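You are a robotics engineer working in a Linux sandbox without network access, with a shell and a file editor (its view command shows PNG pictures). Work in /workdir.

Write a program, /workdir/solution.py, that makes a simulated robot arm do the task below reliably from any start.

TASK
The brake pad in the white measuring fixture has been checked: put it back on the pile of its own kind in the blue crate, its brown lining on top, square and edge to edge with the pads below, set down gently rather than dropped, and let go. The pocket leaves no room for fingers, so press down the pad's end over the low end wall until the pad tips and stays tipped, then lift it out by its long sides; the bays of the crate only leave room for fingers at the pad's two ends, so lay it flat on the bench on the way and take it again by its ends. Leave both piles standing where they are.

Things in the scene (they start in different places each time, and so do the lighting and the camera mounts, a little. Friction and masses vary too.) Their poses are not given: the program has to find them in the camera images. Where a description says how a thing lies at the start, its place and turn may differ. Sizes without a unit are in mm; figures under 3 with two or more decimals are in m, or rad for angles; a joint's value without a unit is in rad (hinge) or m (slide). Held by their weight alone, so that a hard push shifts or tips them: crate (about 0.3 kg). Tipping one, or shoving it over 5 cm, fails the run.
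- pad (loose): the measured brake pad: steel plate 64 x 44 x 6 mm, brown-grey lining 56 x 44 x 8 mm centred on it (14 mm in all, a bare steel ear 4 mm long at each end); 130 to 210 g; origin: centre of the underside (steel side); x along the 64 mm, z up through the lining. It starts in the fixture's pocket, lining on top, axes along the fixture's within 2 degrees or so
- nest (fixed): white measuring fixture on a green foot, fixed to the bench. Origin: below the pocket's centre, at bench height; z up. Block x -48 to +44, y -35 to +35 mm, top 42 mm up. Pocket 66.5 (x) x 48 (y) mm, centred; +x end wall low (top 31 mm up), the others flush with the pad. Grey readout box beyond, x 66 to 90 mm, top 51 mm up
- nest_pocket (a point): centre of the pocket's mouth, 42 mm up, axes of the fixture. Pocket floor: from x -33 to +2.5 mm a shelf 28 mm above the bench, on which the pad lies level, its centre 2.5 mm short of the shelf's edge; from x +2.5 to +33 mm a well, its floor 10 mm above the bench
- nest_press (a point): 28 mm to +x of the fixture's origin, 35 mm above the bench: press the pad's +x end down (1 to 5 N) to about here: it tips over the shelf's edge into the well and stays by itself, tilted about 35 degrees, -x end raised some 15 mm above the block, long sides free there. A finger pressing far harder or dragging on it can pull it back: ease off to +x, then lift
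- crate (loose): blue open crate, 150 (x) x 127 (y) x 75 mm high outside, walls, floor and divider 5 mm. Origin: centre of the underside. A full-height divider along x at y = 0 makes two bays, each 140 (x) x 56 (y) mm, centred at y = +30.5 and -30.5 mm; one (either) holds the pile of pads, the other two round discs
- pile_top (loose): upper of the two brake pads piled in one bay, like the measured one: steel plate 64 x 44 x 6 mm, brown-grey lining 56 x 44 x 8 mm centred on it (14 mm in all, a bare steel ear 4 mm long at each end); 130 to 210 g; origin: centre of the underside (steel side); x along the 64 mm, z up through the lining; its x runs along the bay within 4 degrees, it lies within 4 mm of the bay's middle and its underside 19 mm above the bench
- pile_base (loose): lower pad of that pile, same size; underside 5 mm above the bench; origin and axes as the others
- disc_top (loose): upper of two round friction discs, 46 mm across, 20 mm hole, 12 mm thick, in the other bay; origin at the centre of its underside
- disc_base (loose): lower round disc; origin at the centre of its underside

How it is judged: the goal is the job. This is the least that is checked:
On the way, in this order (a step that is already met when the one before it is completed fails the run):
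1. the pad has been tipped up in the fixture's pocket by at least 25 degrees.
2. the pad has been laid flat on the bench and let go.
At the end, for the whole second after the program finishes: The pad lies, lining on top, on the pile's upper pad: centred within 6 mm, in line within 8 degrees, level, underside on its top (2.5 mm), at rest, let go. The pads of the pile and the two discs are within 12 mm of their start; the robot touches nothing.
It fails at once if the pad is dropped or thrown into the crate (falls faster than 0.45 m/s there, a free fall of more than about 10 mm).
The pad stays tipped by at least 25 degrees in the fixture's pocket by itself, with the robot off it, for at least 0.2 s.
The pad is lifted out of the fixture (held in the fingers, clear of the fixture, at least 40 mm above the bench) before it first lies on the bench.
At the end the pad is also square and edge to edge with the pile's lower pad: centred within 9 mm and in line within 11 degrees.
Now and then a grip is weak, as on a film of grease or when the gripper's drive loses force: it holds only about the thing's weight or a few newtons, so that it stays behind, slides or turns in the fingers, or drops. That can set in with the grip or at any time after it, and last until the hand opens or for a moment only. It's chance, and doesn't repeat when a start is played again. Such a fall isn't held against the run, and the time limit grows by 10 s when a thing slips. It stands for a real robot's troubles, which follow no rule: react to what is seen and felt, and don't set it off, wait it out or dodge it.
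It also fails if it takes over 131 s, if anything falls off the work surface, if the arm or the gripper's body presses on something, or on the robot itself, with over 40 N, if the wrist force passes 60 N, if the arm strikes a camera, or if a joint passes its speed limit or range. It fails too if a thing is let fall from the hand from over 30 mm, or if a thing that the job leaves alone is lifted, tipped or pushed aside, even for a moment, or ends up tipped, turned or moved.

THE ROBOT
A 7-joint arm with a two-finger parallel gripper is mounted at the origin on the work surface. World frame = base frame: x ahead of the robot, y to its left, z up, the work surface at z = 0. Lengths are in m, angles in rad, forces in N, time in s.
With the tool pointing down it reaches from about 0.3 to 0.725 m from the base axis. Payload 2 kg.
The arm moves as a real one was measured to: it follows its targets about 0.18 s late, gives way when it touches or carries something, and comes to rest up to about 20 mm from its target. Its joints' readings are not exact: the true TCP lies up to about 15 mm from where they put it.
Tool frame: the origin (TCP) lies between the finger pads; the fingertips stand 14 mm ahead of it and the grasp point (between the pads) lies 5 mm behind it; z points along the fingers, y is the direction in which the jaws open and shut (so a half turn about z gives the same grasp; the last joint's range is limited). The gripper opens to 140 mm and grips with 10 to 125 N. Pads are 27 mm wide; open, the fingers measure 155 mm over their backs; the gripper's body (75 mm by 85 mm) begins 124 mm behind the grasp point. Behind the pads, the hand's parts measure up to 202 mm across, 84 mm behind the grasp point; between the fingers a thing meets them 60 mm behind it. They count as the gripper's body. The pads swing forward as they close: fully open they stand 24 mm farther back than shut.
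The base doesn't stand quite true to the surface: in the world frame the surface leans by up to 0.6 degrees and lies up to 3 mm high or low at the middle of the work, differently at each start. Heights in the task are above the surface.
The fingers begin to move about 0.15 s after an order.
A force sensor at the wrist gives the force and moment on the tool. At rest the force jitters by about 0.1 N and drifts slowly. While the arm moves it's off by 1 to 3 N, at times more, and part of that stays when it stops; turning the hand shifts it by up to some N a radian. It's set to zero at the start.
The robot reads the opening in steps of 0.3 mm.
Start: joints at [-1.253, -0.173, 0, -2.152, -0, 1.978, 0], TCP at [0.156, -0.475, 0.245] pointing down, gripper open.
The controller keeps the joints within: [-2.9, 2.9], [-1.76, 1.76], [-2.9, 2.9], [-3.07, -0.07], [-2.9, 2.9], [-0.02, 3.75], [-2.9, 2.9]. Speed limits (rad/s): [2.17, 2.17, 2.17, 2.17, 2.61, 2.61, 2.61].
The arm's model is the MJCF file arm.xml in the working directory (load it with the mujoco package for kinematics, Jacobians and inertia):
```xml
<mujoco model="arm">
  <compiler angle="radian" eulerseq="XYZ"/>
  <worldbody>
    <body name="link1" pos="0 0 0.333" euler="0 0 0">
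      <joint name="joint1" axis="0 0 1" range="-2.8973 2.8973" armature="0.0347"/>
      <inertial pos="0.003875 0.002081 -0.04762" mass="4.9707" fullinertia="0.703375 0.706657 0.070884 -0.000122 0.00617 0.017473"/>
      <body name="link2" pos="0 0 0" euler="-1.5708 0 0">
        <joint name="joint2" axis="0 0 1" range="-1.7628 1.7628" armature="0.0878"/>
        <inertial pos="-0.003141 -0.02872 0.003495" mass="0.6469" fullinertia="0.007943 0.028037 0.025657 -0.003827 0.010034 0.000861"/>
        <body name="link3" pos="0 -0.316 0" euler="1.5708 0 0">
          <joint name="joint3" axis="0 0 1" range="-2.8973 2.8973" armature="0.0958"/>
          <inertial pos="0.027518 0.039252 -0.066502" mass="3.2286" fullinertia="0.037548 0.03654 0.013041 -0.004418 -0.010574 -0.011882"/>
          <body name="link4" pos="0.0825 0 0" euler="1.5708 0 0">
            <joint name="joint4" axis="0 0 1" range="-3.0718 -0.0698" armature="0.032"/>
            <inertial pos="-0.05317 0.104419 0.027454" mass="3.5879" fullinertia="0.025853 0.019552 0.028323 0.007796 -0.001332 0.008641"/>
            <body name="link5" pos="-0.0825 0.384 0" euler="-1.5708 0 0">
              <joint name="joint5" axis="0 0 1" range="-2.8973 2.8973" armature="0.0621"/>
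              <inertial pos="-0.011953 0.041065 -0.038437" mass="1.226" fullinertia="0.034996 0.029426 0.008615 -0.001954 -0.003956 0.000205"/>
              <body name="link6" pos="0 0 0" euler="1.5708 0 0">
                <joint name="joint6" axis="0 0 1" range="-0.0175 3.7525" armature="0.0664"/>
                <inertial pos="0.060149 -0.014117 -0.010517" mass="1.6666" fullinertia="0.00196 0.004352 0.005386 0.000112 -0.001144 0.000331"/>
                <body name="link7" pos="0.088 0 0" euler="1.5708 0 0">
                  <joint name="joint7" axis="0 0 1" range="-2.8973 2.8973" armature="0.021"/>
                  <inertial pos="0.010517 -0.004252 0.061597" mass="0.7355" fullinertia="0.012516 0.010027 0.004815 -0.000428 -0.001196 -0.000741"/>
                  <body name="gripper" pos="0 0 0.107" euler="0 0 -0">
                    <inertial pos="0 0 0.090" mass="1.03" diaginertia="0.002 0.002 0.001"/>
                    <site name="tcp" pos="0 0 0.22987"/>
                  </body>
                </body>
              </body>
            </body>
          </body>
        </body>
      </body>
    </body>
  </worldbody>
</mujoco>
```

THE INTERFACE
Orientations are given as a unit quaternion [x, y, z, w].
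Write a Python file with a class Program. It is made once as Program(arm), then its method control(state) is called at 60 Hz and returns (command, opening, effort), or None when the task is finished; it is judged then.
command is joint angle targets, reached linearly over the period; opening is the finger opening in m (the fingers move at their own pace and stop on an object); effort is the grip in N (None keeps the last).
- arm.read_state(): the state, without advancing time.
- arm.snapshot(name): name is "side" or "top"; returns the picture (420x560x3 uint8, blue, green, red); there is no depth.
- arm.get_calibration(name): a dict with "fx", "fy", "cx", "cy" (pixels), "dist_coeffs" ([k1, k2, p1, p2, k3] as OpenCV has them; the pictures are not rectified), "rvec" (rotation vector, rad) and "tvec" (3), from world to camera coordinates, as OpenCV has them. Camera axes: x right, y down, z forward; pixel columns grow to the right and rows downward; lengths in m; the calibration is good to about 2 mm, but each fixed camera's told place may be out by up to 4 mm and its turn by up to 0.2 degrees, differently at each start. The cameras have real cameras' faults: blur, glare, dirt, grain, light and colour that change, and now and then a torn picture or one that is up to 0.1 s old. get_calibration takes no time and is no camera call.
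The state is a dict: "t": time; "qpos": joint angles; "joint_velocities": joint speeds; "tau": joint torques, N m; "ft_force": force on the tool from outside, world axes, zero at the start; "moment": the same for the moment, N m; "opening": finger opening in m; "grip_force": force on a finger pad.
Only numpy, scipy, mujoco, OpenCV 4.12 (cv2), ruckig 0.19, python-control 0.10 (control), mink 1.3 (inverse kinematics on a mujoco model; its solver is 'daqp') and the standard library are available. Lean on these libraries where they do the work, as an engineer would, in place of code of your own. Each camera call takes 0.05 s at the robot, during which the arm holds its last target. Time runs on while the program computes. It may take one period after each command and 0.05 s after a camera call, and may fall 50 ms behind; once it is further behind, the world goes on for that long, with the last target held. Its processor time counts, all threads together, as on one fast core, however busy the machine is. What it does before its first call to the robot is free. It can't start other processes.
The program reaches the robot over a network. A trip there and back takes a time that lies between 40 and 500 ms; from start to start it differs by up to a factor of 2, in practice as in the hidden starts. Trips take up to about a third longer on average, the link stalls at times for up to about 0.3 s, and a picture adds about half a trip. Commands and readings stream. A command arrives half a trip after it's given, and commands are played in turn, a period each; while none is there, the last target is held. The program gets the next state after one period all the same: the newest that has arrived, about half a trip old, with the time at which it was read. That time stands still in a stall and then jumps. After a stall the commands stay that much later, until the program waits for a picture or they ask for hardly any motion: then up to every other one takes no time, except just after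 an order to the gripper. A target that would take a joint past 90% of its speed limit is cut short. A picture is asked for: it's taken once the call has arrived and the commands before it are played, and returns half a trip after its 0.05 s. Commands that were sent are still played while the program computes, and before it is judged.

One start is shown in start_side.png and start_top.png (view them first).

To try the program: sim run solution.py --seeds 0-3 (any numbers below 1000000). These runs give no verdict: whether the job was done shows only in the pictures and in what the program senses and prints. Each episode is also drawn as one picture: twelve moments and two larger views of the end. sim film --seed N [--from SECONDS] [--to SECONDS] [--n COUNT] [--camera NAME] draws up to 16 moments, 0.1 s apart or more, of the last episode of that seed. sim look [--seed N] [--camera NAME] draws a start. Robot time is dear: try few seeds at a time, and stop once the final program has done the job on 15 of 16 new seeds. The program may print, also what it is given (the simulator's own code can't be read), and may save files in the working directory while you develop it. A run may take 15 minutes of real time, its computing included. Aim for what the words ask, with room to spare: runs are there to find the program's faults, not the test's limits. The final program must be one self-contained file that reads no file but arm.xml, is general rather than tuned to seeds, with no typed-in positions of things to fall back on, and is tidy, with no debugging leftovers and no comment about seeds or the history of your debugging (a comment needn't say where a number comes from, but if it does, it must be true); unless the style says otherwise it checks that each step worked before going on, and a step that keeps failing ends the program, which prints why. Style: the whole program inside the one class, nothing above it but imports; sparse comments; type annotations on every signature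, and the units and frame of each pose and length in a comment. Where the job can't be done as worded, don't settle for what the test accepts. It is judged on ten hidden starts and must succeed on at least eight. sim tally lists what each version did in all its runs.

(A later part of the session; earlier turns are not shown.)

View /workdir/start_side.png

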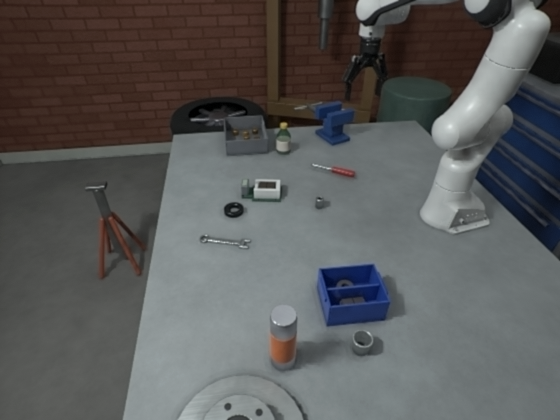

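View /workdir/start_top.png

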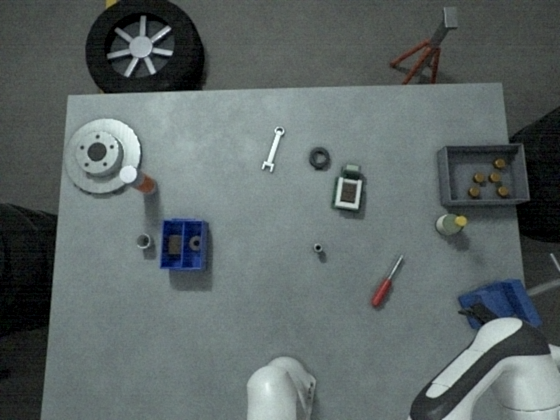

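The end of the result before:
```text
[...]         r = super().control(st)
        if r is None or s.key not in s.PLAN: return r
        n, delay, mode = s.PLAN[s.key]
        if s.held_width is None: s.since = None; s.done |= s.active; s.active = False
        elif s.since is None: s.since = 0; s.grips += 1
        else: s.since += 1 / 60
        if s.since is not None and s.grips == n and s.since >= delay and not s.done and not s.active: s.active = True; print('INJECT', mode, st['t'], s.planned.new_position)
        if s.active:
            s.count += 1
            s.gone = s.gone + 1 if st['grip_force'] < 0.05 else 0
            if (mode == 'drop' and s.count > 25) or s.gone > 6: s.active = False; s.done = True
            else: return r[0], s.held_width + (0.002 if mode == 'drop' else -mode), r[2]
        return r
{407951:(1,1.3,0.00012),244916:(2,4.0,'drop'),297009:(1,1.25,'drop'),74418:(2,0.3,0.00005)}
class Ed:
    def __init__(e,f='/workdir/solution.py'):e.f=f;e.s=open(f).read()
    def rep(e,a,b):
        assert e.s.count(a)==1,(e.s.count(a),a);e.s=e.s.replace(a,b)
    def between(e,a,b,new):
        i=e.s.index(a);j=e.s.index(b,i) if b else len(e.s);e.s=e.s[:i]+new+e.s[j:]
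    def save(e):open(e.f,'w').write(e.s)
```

```bash
cd /workdir && cat -n solution.py | sed -n 256,340p
```

```bash
cd /workdir && cat -n solution.py | sed -n 560,820p
```

```bash
cd /workdir && cat -n solution.py | sed -n 820,1100p
```

```text
   256	        if np.abs(v).max() < 0.15:
   257	            self.torque_offset += np.clip(0.05 * (self.lag_mean[self.lag] - self.torque_offset), -0.005, 0.005)
   258	
   259	        if self.touching or self.quiet:
   260	            return
   261	        rub = state["tau"] - gravity - moving
   262	        for j in range(7):
   263	            self.friction_cov[j] += np.diag([3e-5 + 2e-3 * np.abs(v).max(), 3e-6])
   264	            bias, level = self.friction[j]
   265	            sliding = abs(v[j]) > 0.005
   266	            if sliding or abs(rub[j] - bias) > level:
   267	                row = np.array([1.0, np.sign(v[j] if sliding else rub[j] - bias)])
   268	                spread = self.friction_cov[j] @ row
   269	                gain = spread / (row @ spread + 0.03 + 0.3 * a @ a + v @ v)
   270	                self.friction[j] += gain * np.clip(rub[j] - row @ self.friction[j], -0.4, 0.4)
   271	                self.friction_cov[j] -= np.outer(gain, spread)
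   272	
   273	    def _command(self) -> np.ndarray:
   274	        """Joint targets that make the springy, sticky arm follow the reference."""
   275	        self.arrived = self.planner.update(self.plan, self.planned) == ruckig.Result.Finished
   276	        self.planned.pass_to_input(self.plan)
   277	        q = self._solve(np.array(self.planned.new_position), 2)
   278	        v = (q - self.q_ref) / self.DT
   279	        stiffness, damping, _, moving = self._dynamics(q, v, np.clip((v - self.v_ref) / self.DT, -6, 6))
   280	        self.q_ref, self.v_ref = q, v
   281	
   282	        error = self.wanted[self.lag] - self.state["qpos"]
   283	        if self.touching or self.quiet:
   284	            error = np.zeros(7)
   285	        self.quiet = max(self.quiet - 1, 0)
   286	        pull = np.clip((v / 1.5 + error) / self.JOINT_TOLERANCE, -1, 1) ** 3
   287	        self.drive += 0.4 * (pull - self.drive)
   288	        torque = damping @ v + moving + self.friction[:, 0] + self.friction[:, 1] * self.drive - self.torque_offset
   289	        command = q + np.linalg.solve(stiffness, torque)
   290	        command = self.sent[0] + np.clip(command - self.sent[0], -self.MAX_STEP, self.MAX_STEP)
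   291	        self.sent = np.vstack([command, self.sent[:-1]])
   292	        self.wanted = np.vstack([q, self.wanted[:-1]])
   293	        return command
   294	
   295	    # ---- Arm: moves ----
   296	
   297	    def _tick(self) -> Steps:
   298	        yield
   299	        if self.held_width is not None and self.state["opening"] < self.held_width - 0.008:
   300	            raise self.Lost("the pad slipped in the fingers")
   301	
   302	    def _wait(self, seconds: float) -> Steps:
   303	        for _ in range(round(seconds / self.DT)):
   304	            yield from self._tick()
   305	
   306	    def _aim(self, pose: Sequence[float], speed: float) -> None:
   307	        # Turning and leaning at once add up in the wrist joints, so a large lean goes slower.
   308	        rates = [0.65, 0.5] if abs(pose[4] - self.goal[4]) > 0.8 else [1.0, 0.7]
   309	        self.goal = np.array(pose, dtype=float)
   310	        self.plan.target_position = list(self.goal)
   311	        self.plan.max_velocity = [speed] * 3 + rates
   312	        self.arrived = False
   313	
   314	    def _move(self, pose: Sequence[float], speed: float = 0.3, blend: float = 0.0) -> Steps:
   315	        """Send the reference to a hand pose; with a blend (m), go on when it is that near."""
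   316	        self._aim(pose, speed)
   317	        while not self.arrived:
   318	            yield from self._tick()
   319	            if np.linalg.norm((self.goal - self.plan.current_position) * [1, 1, 1, 0.05, 0.05]) < blend:
   320	                return
   321	
   322	    def _rise(self, z: float, speed: float = 0.15, blend: float = 0.0) -> Steps:
   323	        yield from self._move([*self.goal[:2], z, *self.goal[3:]], speed, blend)
   324	
   325	    def _settle(self, tolerance: float = 0.001, patience: float = 1.5) -> Steps:
   326	        """Wait until the readings show the hand at rest within tolerance (m) of its goal."""
   327	        yield from self._wait(self.lag * self.DT)
   328	        for _ in range(round(patience / self.DT)):
   329	            near = np.linalg.norm(self._hand()[:3] - self.goal[:3]) < tolerance
   330	            if near and np.abs(self.state["joint_velocities"]).max() < 0.02:
   331	                return
   332	            yield from self._tick()
   333	
   334	    def _probe(self, direction: np.ndarray, reach: float, speed: float, force: float = 2.0) -> Steps:
   335	        """Move along a unit direction (scene) until something resists; the joint readings then, or None."""
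   336	        # Sideways, the moment over the hand's 0.35 m lever is a much quieter gauge than the force.
   337	        sideways = abs(direction[2]) < 0.1
   338	        gauge = np.r_[0, 0, 0, np.cross(self.UP, direction) / 0.35] if sideways else np.r_[-direction, 0, 0, 0]
   339	        self._aim(self.goal + np.r_[direction * reach, 0, 0], speed)
   340	        rest, overdue = np.mean(self.wrenches, axis=0) @ gauge, 0
```

```text
   560	        window = self._window(picture, self._frame(*place), (-78, 78, -75, 75, 0, 75), 4)
   561	        options = [self._fit(window, self._crate_scene, place + [0, 0, turn], (0.001, 0.001, 0.015), 2, 0.03)
   562	                   for turn in (0, np.pi / 2)]
   563	        place = max(options, key=lambda option: option[1].sum())[0]
   564	        return self._refit_crate(picture, np.r_[place[:2], self._wrap(place[2], np.pi)])
   565	
   566	    def _refit_crate(self, picture: np.ndarray, place: np.ndarray) -> np.ndarray:
   567	        window = self._window(picture, self._frame(*place), (-78, 78, -70, 70, 0, 75), 4)
   568	        place, explained = self._fit(window, self._crate_scene, place, (0.001, 0.001, 0.015), luma_weight=0.03)
   569	        if explained[1] < 0.8:
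   570	            raise self.Failed("cannot see the crate")
   571	        return place
   572	
   573	    def _fit_top_pad(self, picture: np.ndarray, pads: int) -> np.ndarray:
   574	        """Place in the crate's frame of the top one of so many piled pads.
   575	
   576	        Shadows mislead the brightness and reflections the colour, so two weightings are averaged.
   577	        """
   578	        crate = self._frame(*self.crate)
   579	        levels = 0.005 + 0.014 * np.arange(pads)
   580	        top = levels[-1] + 0.014
   581	
   582	        def scene(place: np.ndarray) -> list:
   583	            return [(crate, self.CRATE)] + [(crate @ self._frame(*place, z), self.PAD) for z in levels]
   584	
   585	        window = self._window(picture, crate @ self._frame(0, self.bay, 0, top), (-54, 54, -28, 28, 0, 0), 3)
   586	        steps = (0.001, 0.001, 0.02)
   587	        starts = [(x, self.bay, 0) for x in np.arange(-0.024, 0.025, 0.003)]
   588	        start = max(starts, key=lambda at: self._fit(window, scene, at, steps, 0)[1][1:].sum())
   589	        place = np.mean([self._fit(window, scene, start, steps, luma_weight=w)[0] for w in (1, 0.15)], axis=0)
   590	
   591	        # Where the groove across the lining shows, dark or glinting, it marks the pad's middle best.
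   592	        xs = np.arange(-0.011, 0.01101, 0.00025)
   593	        luma = self._sample(picture, crate @ self._frame(place[0], self.bay, 0, top), xs, 0.012)[..., 0].mean(axis=1)
   594	        ridge = (luma[20:-20] - (luma[:-40] + luma[40:]) / 2) ** 2
   595	        place[0] += np.average(xs[20:-20], weights=ridge**1.5 + 1e-12) * ridge.max() / (ridge.max() + 0.015**2)
   596	        return place
   597	
   598	    def _find_in_crate(self, picture: np.ndarray) -> np.ndarray:
   599	        """Place in the crate's frame of the pad lying on the pile."""
   600	        self.crate = self._refit_crate(picture, self.crate)
   601	        place = self._fit_top_pad(picture, 3)
   602	        return place
   603	
   604	    def _find_pile(self, picture: np.ndarray) -> np.ndarray:
   605	        """The pile's place in the crate's frame; the discs are smaller, greyer and have a hole."""
   606	        solid = {}
   607	        for bay in (-0.0305, 0.0305):
   608	            frame = self._frame(*self.crate) @ self._frame(0, bay, 0, self.PILE_TOP)
   609	            values = self._sample(picture, frame, np.linspace(-0.036, 0.036, 25), 0.018)
   610	            solid[bay] = np.mean(values[..., 1] < 0.15 * values[..., 0])
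   611	        self.bay = max(solid, key=solid.get)
   612	        x, y, yaw = self._fit_top_pad(picture, 2)
   613	        return np.r_[x, self.bay + np.clip(0.8 * (y - self.bay), -0.0025, 0.0025), np.clip(0.6 * yaw, -0.035, 0.035)]
   614	
   615	    def _map_room(self, picture: np.ndarray) -> np.ndarray:
   616	        """Distance (m) from each cell of the bench map to the nearest thing standing there."""
   617	        luma = np.log(cv2.GaussianBlur(self._map(picture, 0.01)[..., 0], (0, 0), 1.0) + 0.1)
   618	        edges = cv2.morphologyEx(luma, cv2.MORPH_GRADIENT, np.ones((3, 3), np.uint8))
   619	        room = cv2.distanceTransform(np.uint8(edges < max(0.1, 4 * np.median(edges))), cv2.DIST_L2, 5) * self.CELL
   620	        for place, centre, half, extra in ((self.crate, (0, 0), (0.075, 0.0635), 0.02),
   621	                                           (self.nest, (0.02, 0), (0.072, 0.047), 0.0)):
   622	            local = np.abs((self.grid - place[:2]) @ self._frame(*place)[:2, :2] - centre)
   623	            room = np.minimum(room, np.linalg.norm(np.maximum(local - half, 0), axis=-1) - extra)
   624	        return room
   625	
   626	    def _room_at(self, point: np.ndarray) -> float:
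   627	        cell = np.round((point[:2] - self.grid[0, 0]) / self.CELL).astype(int)
   628	        return self.room[tuple(np.clip(cell, 0, np.array(self.room.shape) - 1))]
   629	
   630	    def _find_spot(self) -> np.ndarray:
   631	        """Free bench (x, y in the scene) near the crate, on the fixture's side of it."""
   632	        radius = np.linalg.norm(self.grid, axis=-1)
   633	        bearing = np.arctan2(self.grid[..., 1], self.grid[..., 0])
   634	        usable = (bearing > self.sector[0]) & (bearing < self.sector[1]) & (radius > 0.37) & (radius < 0.64)
   635	        usable &= self.room > 0.06
   636	        if not usable.any():
   637	            raise self.Failed("no free bench to lay the pad on")
   638	        cost = np.linalg.norm(self.grid - self.crate[:2], axis=-1) + 6 * np.maximum(0.09 - self.room, 0)
   639	        return self.grid[usable][cost[usable].argmin()]
   640	
   641	    def _find_on_bench(self, picture: np.ndarray, near: np.ndarray) -> np.ndarray | None:
   642	        """Rough place of something pad-shaped that has appeared on the bench near a scene point."""
   643	        change = np.log((picture[..., 0] + 0.1) / (self.first_picture[..., 0] + 0.1))
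   644	        visible = np.ones_like(change)
   645	        for place, box in ((self.crate, (-82, 82, -70, 70, 0, 75)), (self.nest, (-48, 44, -35, 35, 0, 46))):
   646	            cv2.fillConvexPoly(visible, self._outline(self._frame(*place), box), 0)
   647	        tip = self._kinematics(self.q_ref)[0]
   648	        joints = np.vstack([self.data.xpos[4:], tip])
   649	        for point in np.linspace(joints[:-1], joints[1:], 4).reshape(-1, 3):
   650	            cv2.fillConvexPoly(visible, self._outline(self._frame(*point[:2], 0, point[2]), (-85, 85, -85, 85, 0, 0)), 0)
   651	        change, visible = self._map(change, 0.01), self._map(visible, 0.01)
   652	        edges = cv2.GaussianBlur(cv2.morphologyEx(change, cv2.MORPH_GRADIENT, np.ones((3, 3))) * visible, (0, 0), 1)
   653	        edges = np.sqrt(np.maximum(edges - np.median(edges), 0))
   654	        x, y = self._template_grid(16, 13)
   655	        template = np.float32(np.exp(-np.maximum(np.abs(x) - 32, y - 23) ** 2 / 50))
   656	        promise = cv2.GaussianBlur(edges, (0, 0), 9) * (np.linalg.norm(self.grid - near[:2], axis=-1) < 0.16)
   657	        score, place = self._match(edges, template, promise, np.pi)[0]
   658	        return place if score > 0.6 and np.linalg.norm(place[:2] - near[:2]) < 0.2 else None
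   659	
   660	    def _fit_on_bench(self, picture: np.ndarray, place: np.ndarray) -> tuple[str, np.ndarray]:
   661	        """Whether the pad lies on the "bench" lining up or is "overturned", and its refined place."""
   662	        face = self._sample(picture - self.first_picture, self._frame(*place, 0.014), np.linspace(-0.018, 0.018, 13), 0.012)
   663	        _, blue, red = face.mean(axis=(0, 1))
   664	        brown = red - blue > 0.03
   665	        # The lining is fitted by its colour alone, which its shadow does not share.
   666	        boxes, luma_weight = (self.LINING_FACE, 0.0) if brown else (self.STEEL_FACE, 1.0)
   667	        window = self._window(picture, self._frame(*place), (-44, 44, -34, 34, 0, 14), 2)
   668	        fitted, explained = self._fit(window, lambda guess: [(self._frame(*guess), boxes)], place,
   669	                                      (0.001, 0.001, 0.02), 15, luma_weight)
   670	        return "bench" if brown else "overturned", fitted if explained.max() > 0.5 else place
   671	
   672	    def _find_on_nest(self, picture: np.ndarray) -> np.ndarray:
   673	        """Place of the pad in the fixture's frame, after it fell into the pocket or across it."""
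   674	        nest = self._frame(*self.nest)
   675	        window = self._window(picture, nest, (-60, 60, -48, 48, 42, 42), 1)
   676	
   677	        def scene(place: np.ndarray) -> list:
   678	            return [(nest, self.NEST), (nest @ self._frame(*place, 0.036), self.PAD)]
   679	
   680	        starts = [(x, y, yaw) for x in (-0.016, 0, 0.016) for y in (-0.016, 0, 0.016) for yaw in (-0.5, 0, 0.5)]
   681	        start = max(starts, key=lambda start: self._fit(window, scene, start, (1, 1, 1), 0)[1][0])
   682	        place, explained = self._fit(window, scene, start, (0.002, 0.002, 0.04))
   683	        if explained[0] < 0.7:
   684	            raise self.Failed("cannot see where the pad has gone")
   685	        return place
   686	
   687	    # ---- The job ----
   688	
   689	    def _heading(self, point: np.ndarray, yaw: float, period: float = np.pi) -> float:
   690	        """The equivalent of a hand yaw that keeps the last joint near its middle at a scene point."""
   691	        bearing = np.arctan2(point[1], point[0])
   692	        middle = bearing + np.clip(self.goal[3] - bearing, -0.2, 0.2)
   693	        return middle + self._wrap(yaw - middle, period)
   694	
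   695	    def _over(self, place: np.ndarray, x: float, y: float, z: float, turn: float = 0.0) -> np.ndarray:
   696	        """Upright hand pose at a point in a place's frame, jaws along its y axis plus a turn."""
   697	        point = (self._frame(*place) @ [x, y, z, 1])[:3]
   698	        return np.r_[point, self._heading(place, place[2] + turn), 0]
   699	
   700	    def _approach(self, pose: np.ndarray) -> Steps:
   701	        """Go to a hand pose from above."""
   702	        if np.linalg.norm(pose[:2] - self.goal[:2]) > 0.03:
   703	            yield from self._rise(max(self.goal[2], self.TRAVEL), 0.25, blend=0.02)
   704	            yield from self._move([*pose[:2], self.TRAVEL, *pose[3:]], 0.4, blend=0.015)
   705	        yield from self._move(pose, 0.2)
   706	
   707	    def _touch(self, direction: np.ndarray, value: float, reach: float, what: str) -> Steps:
   708	        """Feel for a surface that stops the hand at direction @ position = value (m, scene)."""
   709	        yield from self._settle(0.002, 0.6)
   710	        q = yield from self._probe(direction, reach, 0.015)
   711	        if q is None:
   712	            raise self.Failed(f"did not feel {what}")
   713	        self._learn(np.r_[direction, 0], value, 0.0005, q)
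   714	
   715	    def _survey(self) -> None:
   716	        self.first_picture = self._picture(5)
   717	        self.crate = self._find_crate(self.first_picture)
   718	        self.nest = self._find_nest(self.first_picture)
   719	        self.pile = self._find_pile(self.first_picture)
   720	        self.sector = np.sort(np.arctan2([self.nest[1], self.crate[1]], [self.nest[0], self.crate[0]]))
   721	        self.room = self._map_room(self.first_picture)
   722	        self.spot = self._find_spot()
   723	
   724	    def _feel_nest(self) -> Steps:
   725	        """Touch the fixture's top, its readout box and the side of the gap over the low wall."""
   726	        along, across = self._frame(*self.nest)[:3, :2].T
   727	        skim = self.NEST_TOP + 0.0035
   728	        yield from self._move(self._over(self.nest, -0.015, 0, 0.26), 0.4, blend=0.03)
   729	        yield from self._rise(self.NEST_TOP + 0.022, 0.3)
   730	        yield from self._touch(-self.UP, -self.NEST_TOP, 0.048, "the fixture's top")
   731	        yield from self._rise(skim)
   732	        yield from self._move(self._over(self.nest, 0.032, 0, skim), 0.1)
   733	        stop = self._over(self.nest, 0.066 - self.FINGER[0], 0.024 - self.FINGER[1], 0)[:3]
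   734	        yield from self._touch(along, along @ stop, 0.045, "the readout box")
   735	        for y in (0, -0.018, 0.018):
   736	            yield from self._move(self._over(self.nest, 0.049, y, skim), 0.1)
   737	            yield from self._settle(0.0015, 0.6)
   738	            if (yield from self._probe(-self.UP, 0.009, 0.02)) is None:
   739	                break
   740	            yield from self._rise(skim)
   741	        else:
   742	            raise self.Failed("did not find the gap over the low wall")
   743	        yield from self._touch(across, across @ stop, 0.038, "the side wall")
   744	        yield from self._move(self._over(self.nest, 0.049, 0.005, skim), 0.08)
   745	
   746	    def _tip_pad(self) -> Steps:
   747	        """Press the pad's end into the well; taking it by its raised sides then shows that it stayed."""
   748	        x = 0.019 + self.FINGER[0]
   749	        self.opening = 0.0
   750	        if self.goal[2] > 0.06:
   751	            yield from self._approach(self._over(self.nest, x, 0, 0.07))
   752	        yield from self._move(self._over(self.nest, x, 0, self.NEST_TOP + 0.004), 0.06)
   753	        yield from self._settle()
   754	        self.touching = True
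   755	        yield from self._probe(-self.UP, 0.0125, 0.012, force=3.0)
   756	        yield from self._move(self._over(self.nest, x + 0.008, 0, self.goal[2]), 0.02)
   757	        self.touching = False
   758	        yield from self._rise(0.066)
   759	
   760	    def _lift_out(self, pad: np.ndarray, grasp: np.ndarray) -> Steps:
   761	        """Lift the pad (a frame) off the fixture by its long sides; returns its frame in the hand's."""
   762	        self.opening = 0.064
   763	        above = grasp + [0, 0, 0.022, 0, 0]
   764	        yield from self._approach(above) if self.goal[2] > 0.08 else self._move(above, 0.12)
   765	        yield from self._fingers(0.064)
   766	        yield from self._move(grasp, 0.05)
   767	        yield from self._settle(0.0007)
   768	        yield from self._grip(0.044)
   769	        in_hand = self._in_hand(pad)
   770	        yield from self._rise(self.goal[2] + 0.035, 0.05, blend=0.008)
   771	        self.touching = False
   772	        return in_hand
   773	
   774	    def _in_hand(self, pad: np.ndarray) -> np.ndarray:
   775	        hand = self._hand()
   776	        return np.linalg.inv(self._frame(*hand[:2], self.goal[3], hand[2], self.goal[4])) @ pad
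   777	
   778	    def _lower(self, pose: np.ndarray) -> Steps:
   779	        """Carry the pad to a hand pose and down onto the bench; returns how much higher (m) it landed."""
   780	        yield from self._rise(self.TRAVEL, 0.12, blend=0.012)
   781	        yield from self._move([*pose[:2], self.TRAVEL - 0.01, *pose[3:]], 0.3, blend=0.01)
   782	        yield from self._move(pose + [0, 0, 0.045, 0, 0], 0.15)
   783	        yield from self._settle(0.003, 0.3)
   784	        contact = yield from self._probe(-self.UP, 0.036, 0.035, force=3.5)
   785	        if contact is None and (yield from self._probe(-self.UP, 0.024, 0.012)) is None:
   786	            raise self.Lost("did not feel the bench under the pad")
   787	        self.touching = True
   788	        return self.goal[2] - pose[2]
   789	
   790	    def _roll_flat(self, place: np.ndarray, back: float, down: float) -> Steps:
   791	        """Slacken the grip and roll a steep pad about its lower end: back along the place's x, and down (m)."""
   792	        self.effort = 10.0
   793	        yield from self._wait((self.lag + 15) * self.DT)
   794	        way = -self._frame(*place)[:3, :3] @ [back, 0, down]
   795	        yield from self._probe(way / np.linalg.norm(way), np.linalg.norm(way), 0.02, force=6.0)
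   796	
   797	    def _release(self) -> Steps:
   798	        yield from self._wait((self.lag + 6) * self.DT)
   799	        yield from self._let_go(self.held_width + 0.018)
   800	        yield from self._rise(self.goal[2] + 0.008, blend=0.003)
   801	
   802	    def _lay_down(self, in_hand: np.ndarray) -> Steps:
   803	        """Lay the held pad flat on the free spot, the hand leaning away from the crate; returns its place."""
   804	        side = np.sign(self.spot[0] * self.crate[1] - self.spot[1] * self.crate[0])
   805	        place = np.r_[self.spot, np.arctan2(self.spot[1], self.spot[0]) + side * np.pi / 2]
   806	        hand = self._frame(*place) @ np.linalg.inv(in_hand)
   807	        pitch = np.arctan2(-hand[2, 0], hand[2, 2])
   808	        yaw = self._heading(place, np.arctan2(-hand[0, 1], hand[1, 1]), 2 * np.pi if abs(pitch) > 0.1 else np.pi)
   809	        early = yield from self._lower(np.r_[hand[:3, 3], yaw, pitch])
   810	        swung = early > 0.008
   811	        if swung:
   812	            arm = 0.045  # m from the grip to the pad's far end
   813	            drop = min(early, 0.9 * arm)
   814	            yield from self._roll_flat(place, arm - np.sqrt(arm**2 - drop**2), drop)
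   815	        yield from self._release()
   816	        if swung:
   817	            raise self.Lost("the pad had moved in the fingers")
   818	        return place
   819	
   820	    def _turn_over(self, place: np.ndarray) -> Steps:
```

```text
   820	    def _turn_over(self, place: np.ndarray) -> Steps:
   821	        """Turn the overturned pad on the free spot end over end, from one lean of the hand to the other."""
   822	        lean = np.radians(50)
   823	        corner = self.FINGER[0] * np.array([np.cos(lean), np.sin(lean)])  # m from the fingertip's low corner
   824	        pose = self._over(place, corner[0] + 0.002, 0, corner[1] - self._swing(0.062) * np.cos(lean))
   825	        pose[3:] = self._heading(place, place[2], 2 * np.pi), -lean
   826	        self.opening = 0.062
   827	        yield from self._rise(0.03, blend=0.003)
   828	        yield from self._move(pose + [0, 0, 0.028, 0, 0])
   829	        yield from self._settle(0.002, 0.6)
   830	        if (yield from self._probe(-self.UP, 0.04, 0.018)) is None or self.goal[2] > pose[2] + 0.009:
   831	            raise self.Lost("the fingers did not get down beside the pad")
   832	        yield from self._rise(self.goal[2] + 0.0025, 0.03)
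   833	        yield from self._settle()
   834	        yield from self._grip(0.044)
   835	        self.touching = False
   836	        pose = self._over(place, 0.025, 0, self.goal[2] + 0.01)
   837	        pose[3:] = self._heading(place, place[2] + np.pi, 2 * np.pi), lean
   838	        yield from self._lower(pose)
   839	        yield from self._roll_flat(place, 0.022, 0.01)
   840	        yield from self._release()
   841	
   842	    def _straddle(self, place: np.ndarray, width: float) -> Steps:
   843	        """Bring the open fingers down on both sides of the lying pad, across the given width (m)."""
   844	        self.opening = width + 0.018
   845	        pose = self._over(place, 0, 0, 0.0012 - self._swing(width), np.pi / 2 if width > 0.05 else 0)
   846	        on_bench = -self._swing(self.opening)
   847	        if abs(pose[3] - self.goal[3]) > 0.5:
   848	            yield from self._rise(max(self.goal[2], 0.024), blend=0.002)
   849	        yield from self._approach(np.r_[pose[:2], on_bench + 0.028, pose[3:]])
   850	        yield from self._settle(0.002, 0.4)
   851	        known = np.linalg.norm(place[:2] - self.felt_bench) < 0.04
   852	        if known:
   853	            blocked = (yield from self._probe(-self.UP, self.goal[2] - pose[2], 0.03, force=3.0)) is not None
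   854	        else:
   855	            q = yield from self._probe(-self.UP, 0.04, 0.018)
   856	            blocked = q is None or self._hand(q)[2] - on_bench > 0.0085
   857	            if not blocked:
   858	                self._learn(np.r_[self.UP, 0], on_bench, 0.0005, q)
   859	                self.felt_bench = place[:2]
   860	        if blocked:
   861	            raise self.Lost("the fingers did not get down beside the pad")
   862	        yield from self._move(pose, 0.03)
   863	        yield from self._settle(0.0007)
   864	
   865	    def _square_up(self, place: np.ndarray) -> Steps:
   866	        """Centre the lying pad under the hand both ways, then see it: that matches hand and camera."""
   867	        pinches = []
   868	        for width in (0.044, 0.064):
   869	            yield from self._straddle(place, width)
   870	            yield from self._close(width, 20.0)
   871	            pinches.append(self.state["qpos"])
   872	            yield from self._let_go(width + 0.018)
   873	        where, seen = self._fit_on_bench((yield from self._look(place, 0.18)), place)
   874	        if where == "bench":
   875	            for q in pinches:
   876	                jaws = self._frame(0, 0, self._hand(q)[3])[:3, 1]
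   877	                self._learn(np.r_[jaws, 0], jaws[:2] @ seen[:2], 0.001, q)
   878	            self.aligned = True
   879	        return where, np.r_[seen[:2], place[2]]
   880	
   881	    def _move_to_spot(self, place: np.ndarray) -> Steps:
   882	        """Carry a pad that lies too near other things to the free spot; returns its new place."""
   883	        frame = self._frame(*place)
   884	        fingers = {0.044: frame[:2, 1] * 0.036, 0.064: frame[:2, 0] * 0.046}
   885	        width = max(fingers, key=lambda w: min(self._room_at(place[:2] + side * fingers[w]) for side in (-1, 1)))
   886	        yield from self._straddle(place, width)
   887	        yield from self._grip(width)
   888	        self.touching = False
   889	        return (yield from self._lay_down(self._in_hand(frame)))
   890	
   891	    def _bay_pose(self, x: float, y: float, z: float, yaw: float = 0.0) -> np.ndarray:
   892	        """Hand pose, jaws along the bay, for a place in the crate's frame."""
   893	        return self._over(self.crate, x, y, z, np.pi / 2) + [0, 0, 0, yaw, 0]
   894	
   895	    def _carry_into_bay(self, place: np.ndarray) -> Steps:
   896	        """Take the lying pad by its ends to just above the pile; returns the hand's height above its underside."""
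   897	        yield from self._straddle(place, 0.064)
   898	        yield from self._grip(0.064)
   899	        self.touching = False
   900	        grip_height = self._hand()[2]
   901	        above = self.RIM + 0.02 + grip_height
   902	        yield from self._rise(above, 0.15, blend=0.03)
   903	        for y in (0, 0.005, -0.005):
   904	            yield from self._move(self._bay_pose(self.pile[0], self.bay + y, above), 0.25)
   905	            yield from self._settle(0.0015, 0.8)
   906	            contact = yield from self._probe(-self.UP, self.RIM + 0.011 - self.PILE_TOP, 0.028, force=3.0)
   907	            if contact is None:
   908	                return grip_height
   909	            if self.goal[2] - grip_height < self.PILE_TOP + 0.02:
   910	                return self.goal[2] - self.PILE_TOP
   911	            yield from self._rise(above, 0.08)
   912	        self.aligned = False
   913	        raise self.Lost("the pad did not go into the bay")
   914	
   915	    def _retake_in_bay(self, place: np.ndarray) -> Steps:
   916	        """Grip the pad where it lies on the pile (crate's frame); returns the hand's height above its underside."""
   917	        self.opening = 0.0
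   918	        top = self.PILE_TOP + 0.014
   919	        yield from self._approach(self._bay_pose(place[0], self.bay, self.RIM + 0.025))
   920	        yield from self._settle(0.002, 0.5)
   921	        q = yield from self._probe(-self.UP, self.RIM + 0.032 - top, 0.022)
   922	        if q is None or self._hand(q)[2] > top + 0.009:
   923	            yield from self._rise(self.TRAVEL)
   924	            raise self.Failed("the pad has fallen where the fingers cannot take it")
   925	        self._learn(np.r_[self.UP, 0], top, 0.0015, q)
   926	        yield from self._rise(top + 0.005)
   927	        yield from self._fingers(0.092)
   928	        yield from self._move(self._bay_pose(place[0], self.bay, self.goal[2], np.clip(place[2], -0.1, 0.1)))
   929	        grip_height = 0.002 - self._swing(0.064)
   930	        if (yield from self._probe(-self.UP, self.goal[2] - self.PILE_TOP - grip_height, 0.02, force=3.0)) is not None:
   931	            raise self.Lost("the fingers did not get down beside the pad")
   932	        yield from self._settle(0.0007)
   933	        yield from self._grip(0.064)
   934	        self.touching = False
   935	        return grip_height
   936	
   937	    def _in_crate(self, pose: np.ndarray) -> np.ndarray:
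   938	        """x, y in the crate's frame of a scene point."""
   939	        return (pose[:2] - self.crate[:2]) @ self._frame(*self.crate)[:2, :2]
   940	
   941	    def _seat(self, grip_height: float) -> Steps:
   942	        """Centre the held pad by a light touch on the divider, set it on the pile, let go and check."""
   943	        hover = self.PILE_TOP + grip_height + 0.009
   944	        inward = -np.sign(self.bay)
   945	        yield from self._rise(hover, 0.05)
   946	        yield from self._move(self._bay_pose(self.pile[0], self._in_crate(self.goal)[1], hover), 0.03)
   947	        yield from self._settle(0.0015, 0.6)
   948	        contact = yield from self._probe(inward * self._frame(*self.crate)[:3, 1], 0.014, 0.007, force=0.9)
   949	        middle = self.bay if contact is None else self._in_crate(self._hand(contact))[1] - inward * 0.0057
   950	        yield from self._move(self._bay_pose(self.pile[0], middle + self.pile[1] - self.bay, hover, self.pile[2]), 0.03)
   951	        yield from self._settle(0.0006)
   952	        seated = yield from self._probe(-self.UP, 0.018, 0.008, force=1.8)
   953	        if seated is None:
   954	            raise self.Lost("did not feel the pile under the pad")
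   955	        self.touching = True
   956	        yield from self._release()
   957	        yield from self._rise(self.RIM + 0.01, 0.1, blend=0.01)
   958	        return (yield from self._check_pile(seated))
   959	
   960	    def _check_pile(self, seated: np.ndarray) -> Steps:
   961	        """Look at the pad let go at these joint readings: "done", or "crate" if it should be set again."""
   962	        place = self._find_in_crate((yield from self._look(self.crate, 0.18)))
   963	        along, turn = np.abs(place - self.pile)[[0, 2]]
   964	        report = f"{along * 1000:.1f} mm along the bay and {np.degrees(turn):.1f} degrees from the pad below"
   965	        if (along > 0.004 or turn > 0.12) and not self.reseated and self.state["t"] < 100:
   966	            self.reseated = True
   967	            crate = self._frame(*self.crate)
   968	            self._learn(np.r_[crate[:3, 0], 0], crate[:2, 0] @ self.crate[:2] + place[0], 0.001, seated)
   969	            print(f"The pad looks {report}; setting it again.")
   970	            return "crate", place
   971	        if along > 0.006 or turn > 0.14:
   972	            raise self.Failed(f"the pad still looks {report}")
   973	        print(f"Done: the pad is on its pile and looks {report}.")
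   974	        return "done", place
   975	
   976	    def _back_off(self) -> Steps:
   977	        """Break off the move, lift the hand and put down what is left in it; returns where the pad may be."""
   978	        near, gripping = self._hand(), self.held_width is not None
   979	        self.held_width, self.touching = None, False
   980	        stop = np.array(self.plan.current_position) + 0.2 * np.array(self.plan.current_velocity) * [1, 1, 0, 1, 1]
   981	        yield from self._move([*stop[:2], self.TRAVEL + 0.02, *stop[3:]], 0.15)
   982	        if gripping and self.state["opening"] > self.opening + 0.003:
   983	            yield from self._move([*self.spot, self.goal[2], self._heading(self.spot, self.goal[3]), 0], 0.25)
   984	            yield from self._rise(0.06)
   985	            yield from self._settle(0.003, 0.3)
   986	            yield from self._probe(-self.UP, 0.075, 0.025, force=3.0)
   987	            self.touching = True
   988	            yield from self._wait((self.lag + 6) * self.DT)
   989	            if self.state["opening"] > self.opening + 0.003:
   990	                near = self.spot
   991	            yield from self._let_go(0.085)
   992	        self.load = 0.0
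   993	        return near
   994	
   995	    def _look(self, point: np.ndarray, gap: float) -> Steps:
   996	        """Take the arm a gap (m) out of the top camera's line of sight to a scene point; returns a picture."""
   997	        sight = point[:2] + np.linspace(0, 0.5, 6)[:, None] * (self.eye[:2] - point[:2])
   998	        options = []
   999	        for bearing in np.linspace(self.sector[0] - 0.6, self.sector[1] + 0.6, 60):
  1000	            outward = np.array([np.cos(bearing), np.sin(bearing)])
  1001	            # Only the sector between fixture and crate is known to be free of tall things.
  1002	            inside = self.sector[0] <= bearing <= self.sector[1]
  1003	            goal = np.r_[0.42 * outward, self.TRAVEL] if inside else np.r_[0.36 * outward, 0.25]
  1004	            short = max(gap - np.abs(sight @ [-outward[1], outward[0]]).min(), 0)
  1005	            options.append((np.linalg.norm(goal - self.goal[:3]) + 10 * short + 0.1 * (not inside), goal, bearing))
  1006	        _, goal, bearing = min(options, key=lambda option: option[0])
  1007	        yaw = self.goal[3] + bearing - np.arctan2(self.goal[1], self.goal[0])
  1008	        yield from self._rise(max(goal[2], self.goal[2]), 0.25, blend=0.02)
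  1009	        yield from self._move([*goal, yaw, 0], 0.4)
  1010	        picture = self._picture()
  1011	        self.sent[:] = self.sent[0]
  1012	        self._anchor(self.goal)
  1013	        return picture
  1014	
  1015	    def _search(self, near: np.ndarray) -> Steps:
  1016	        """Find the pad near a scene point: where it is, and its place (in the "nest" or "crate": in their frame)."""
  1017	        picture = yield from self._look(near, 0.25)
  1018	        place = self._find_on_bench(picture, near)
  1019	        if place is not None:
  1020	            return self._fit_on_bench(picture, place)
  1021	        to_nest, to_crate = (np.linalg.norm(near[:2] - thing[:2]) for thing in (self.nest, self.crate))
  1022	        if min(to_nest, to_crate) > 0.16:
  1023	            raise self.Failed("cannot see where the pad has gone")
  1024	        if to_nest < to_crate:
  1025	            return "nest", self._find_on_nest(picture)
  1026	        return "crate", self._find_in_crate(picture)
  1027	
  1028	    def _unload_nest(self, place: np.ndarray) -> Steps:
  1029	        """Bring the pad from its place in the fixture's frame to the free spot; returns its new place."""
  1030	        nest = self._frame(*self.nest)
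  1031	        if np.all(np.abs(place) < (0.012, 0.006, 0.2)):
  1032	            yield from self._tip_pad()
  1033	            pad = nest @ self._frame(0.0025, 0, 0, 0.028, self.TILT) @ self._frame(-0.002, 0)
  1034	            grasp = self._over(self.nest, -0.0035, 0, self.NEST_TOP + 0.0007)
  1035	        else:
  1036	            pad = nest @ self._frame(*place, self.NEST_TOP)
  1037	            grasp = self._over(self.nest, *place[:2], self.NEST_TOP + 0.0007, place[2])
  1038	        in_hand = yield from self._lift_out(pad, grasp)
  1039	        return (yield from self._lay_down(in_hand))
  1040	
  1041	    def _advance(self, where: str, place: np.ndarray) -> Steps:
  1042	        """Bring the pad one stage on from where it was seen; returns where it is seen next."""
  1043	        if where == "nest":
  1044	            place = yield from self._unload_nest(place)
  1045	        elif where == "overturned":
  1046	            place = yield from self._move_to_spot(place)
  1047	            yield from self._turn_over(place)
  1048	            return (yield from self._search(place))
  1049	        elif where == "crate":
  1050	            grip_height = yield from self._retake_in_bay(place)
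  1051	            return (yield from self._seat(grip_height))
  1052	        elif self._room_at(place) < 0.055:
  1053	            place = yield from self._move_to_spot(place)
  1054	        elif self.aligned:
  1055	            grip_height = yield from self._carry_into_bay(place)
  1056	            return (yield from self._seat(grip_height))
  1057	        return (yield from self._square_up(place))
  1058	
  1059	    def _job(self) -> Steps:
  1060	        self._survey()
  1061	        yield from self._feel_nest()
  1062	        where, place = "nest", np.zeros(3)
  1063	        for _ in range(self.STAGES):
  1064	            try:
  1065	                where, place = yield from self._advance(where, place)
  1066	            except self.Lost as reason:
  1067	                print(f"At {self.state['t']:.1f} s {reason}; looking for the pad.")
  1068	                near = yield from self._back_off()
  1069	                where, place = yield from self._search(near)
  1070	            if where == "done":
  1071	                return
  1072	        raise self.Failed(f"too many tries; the pad was last seen as '{where}'")
```

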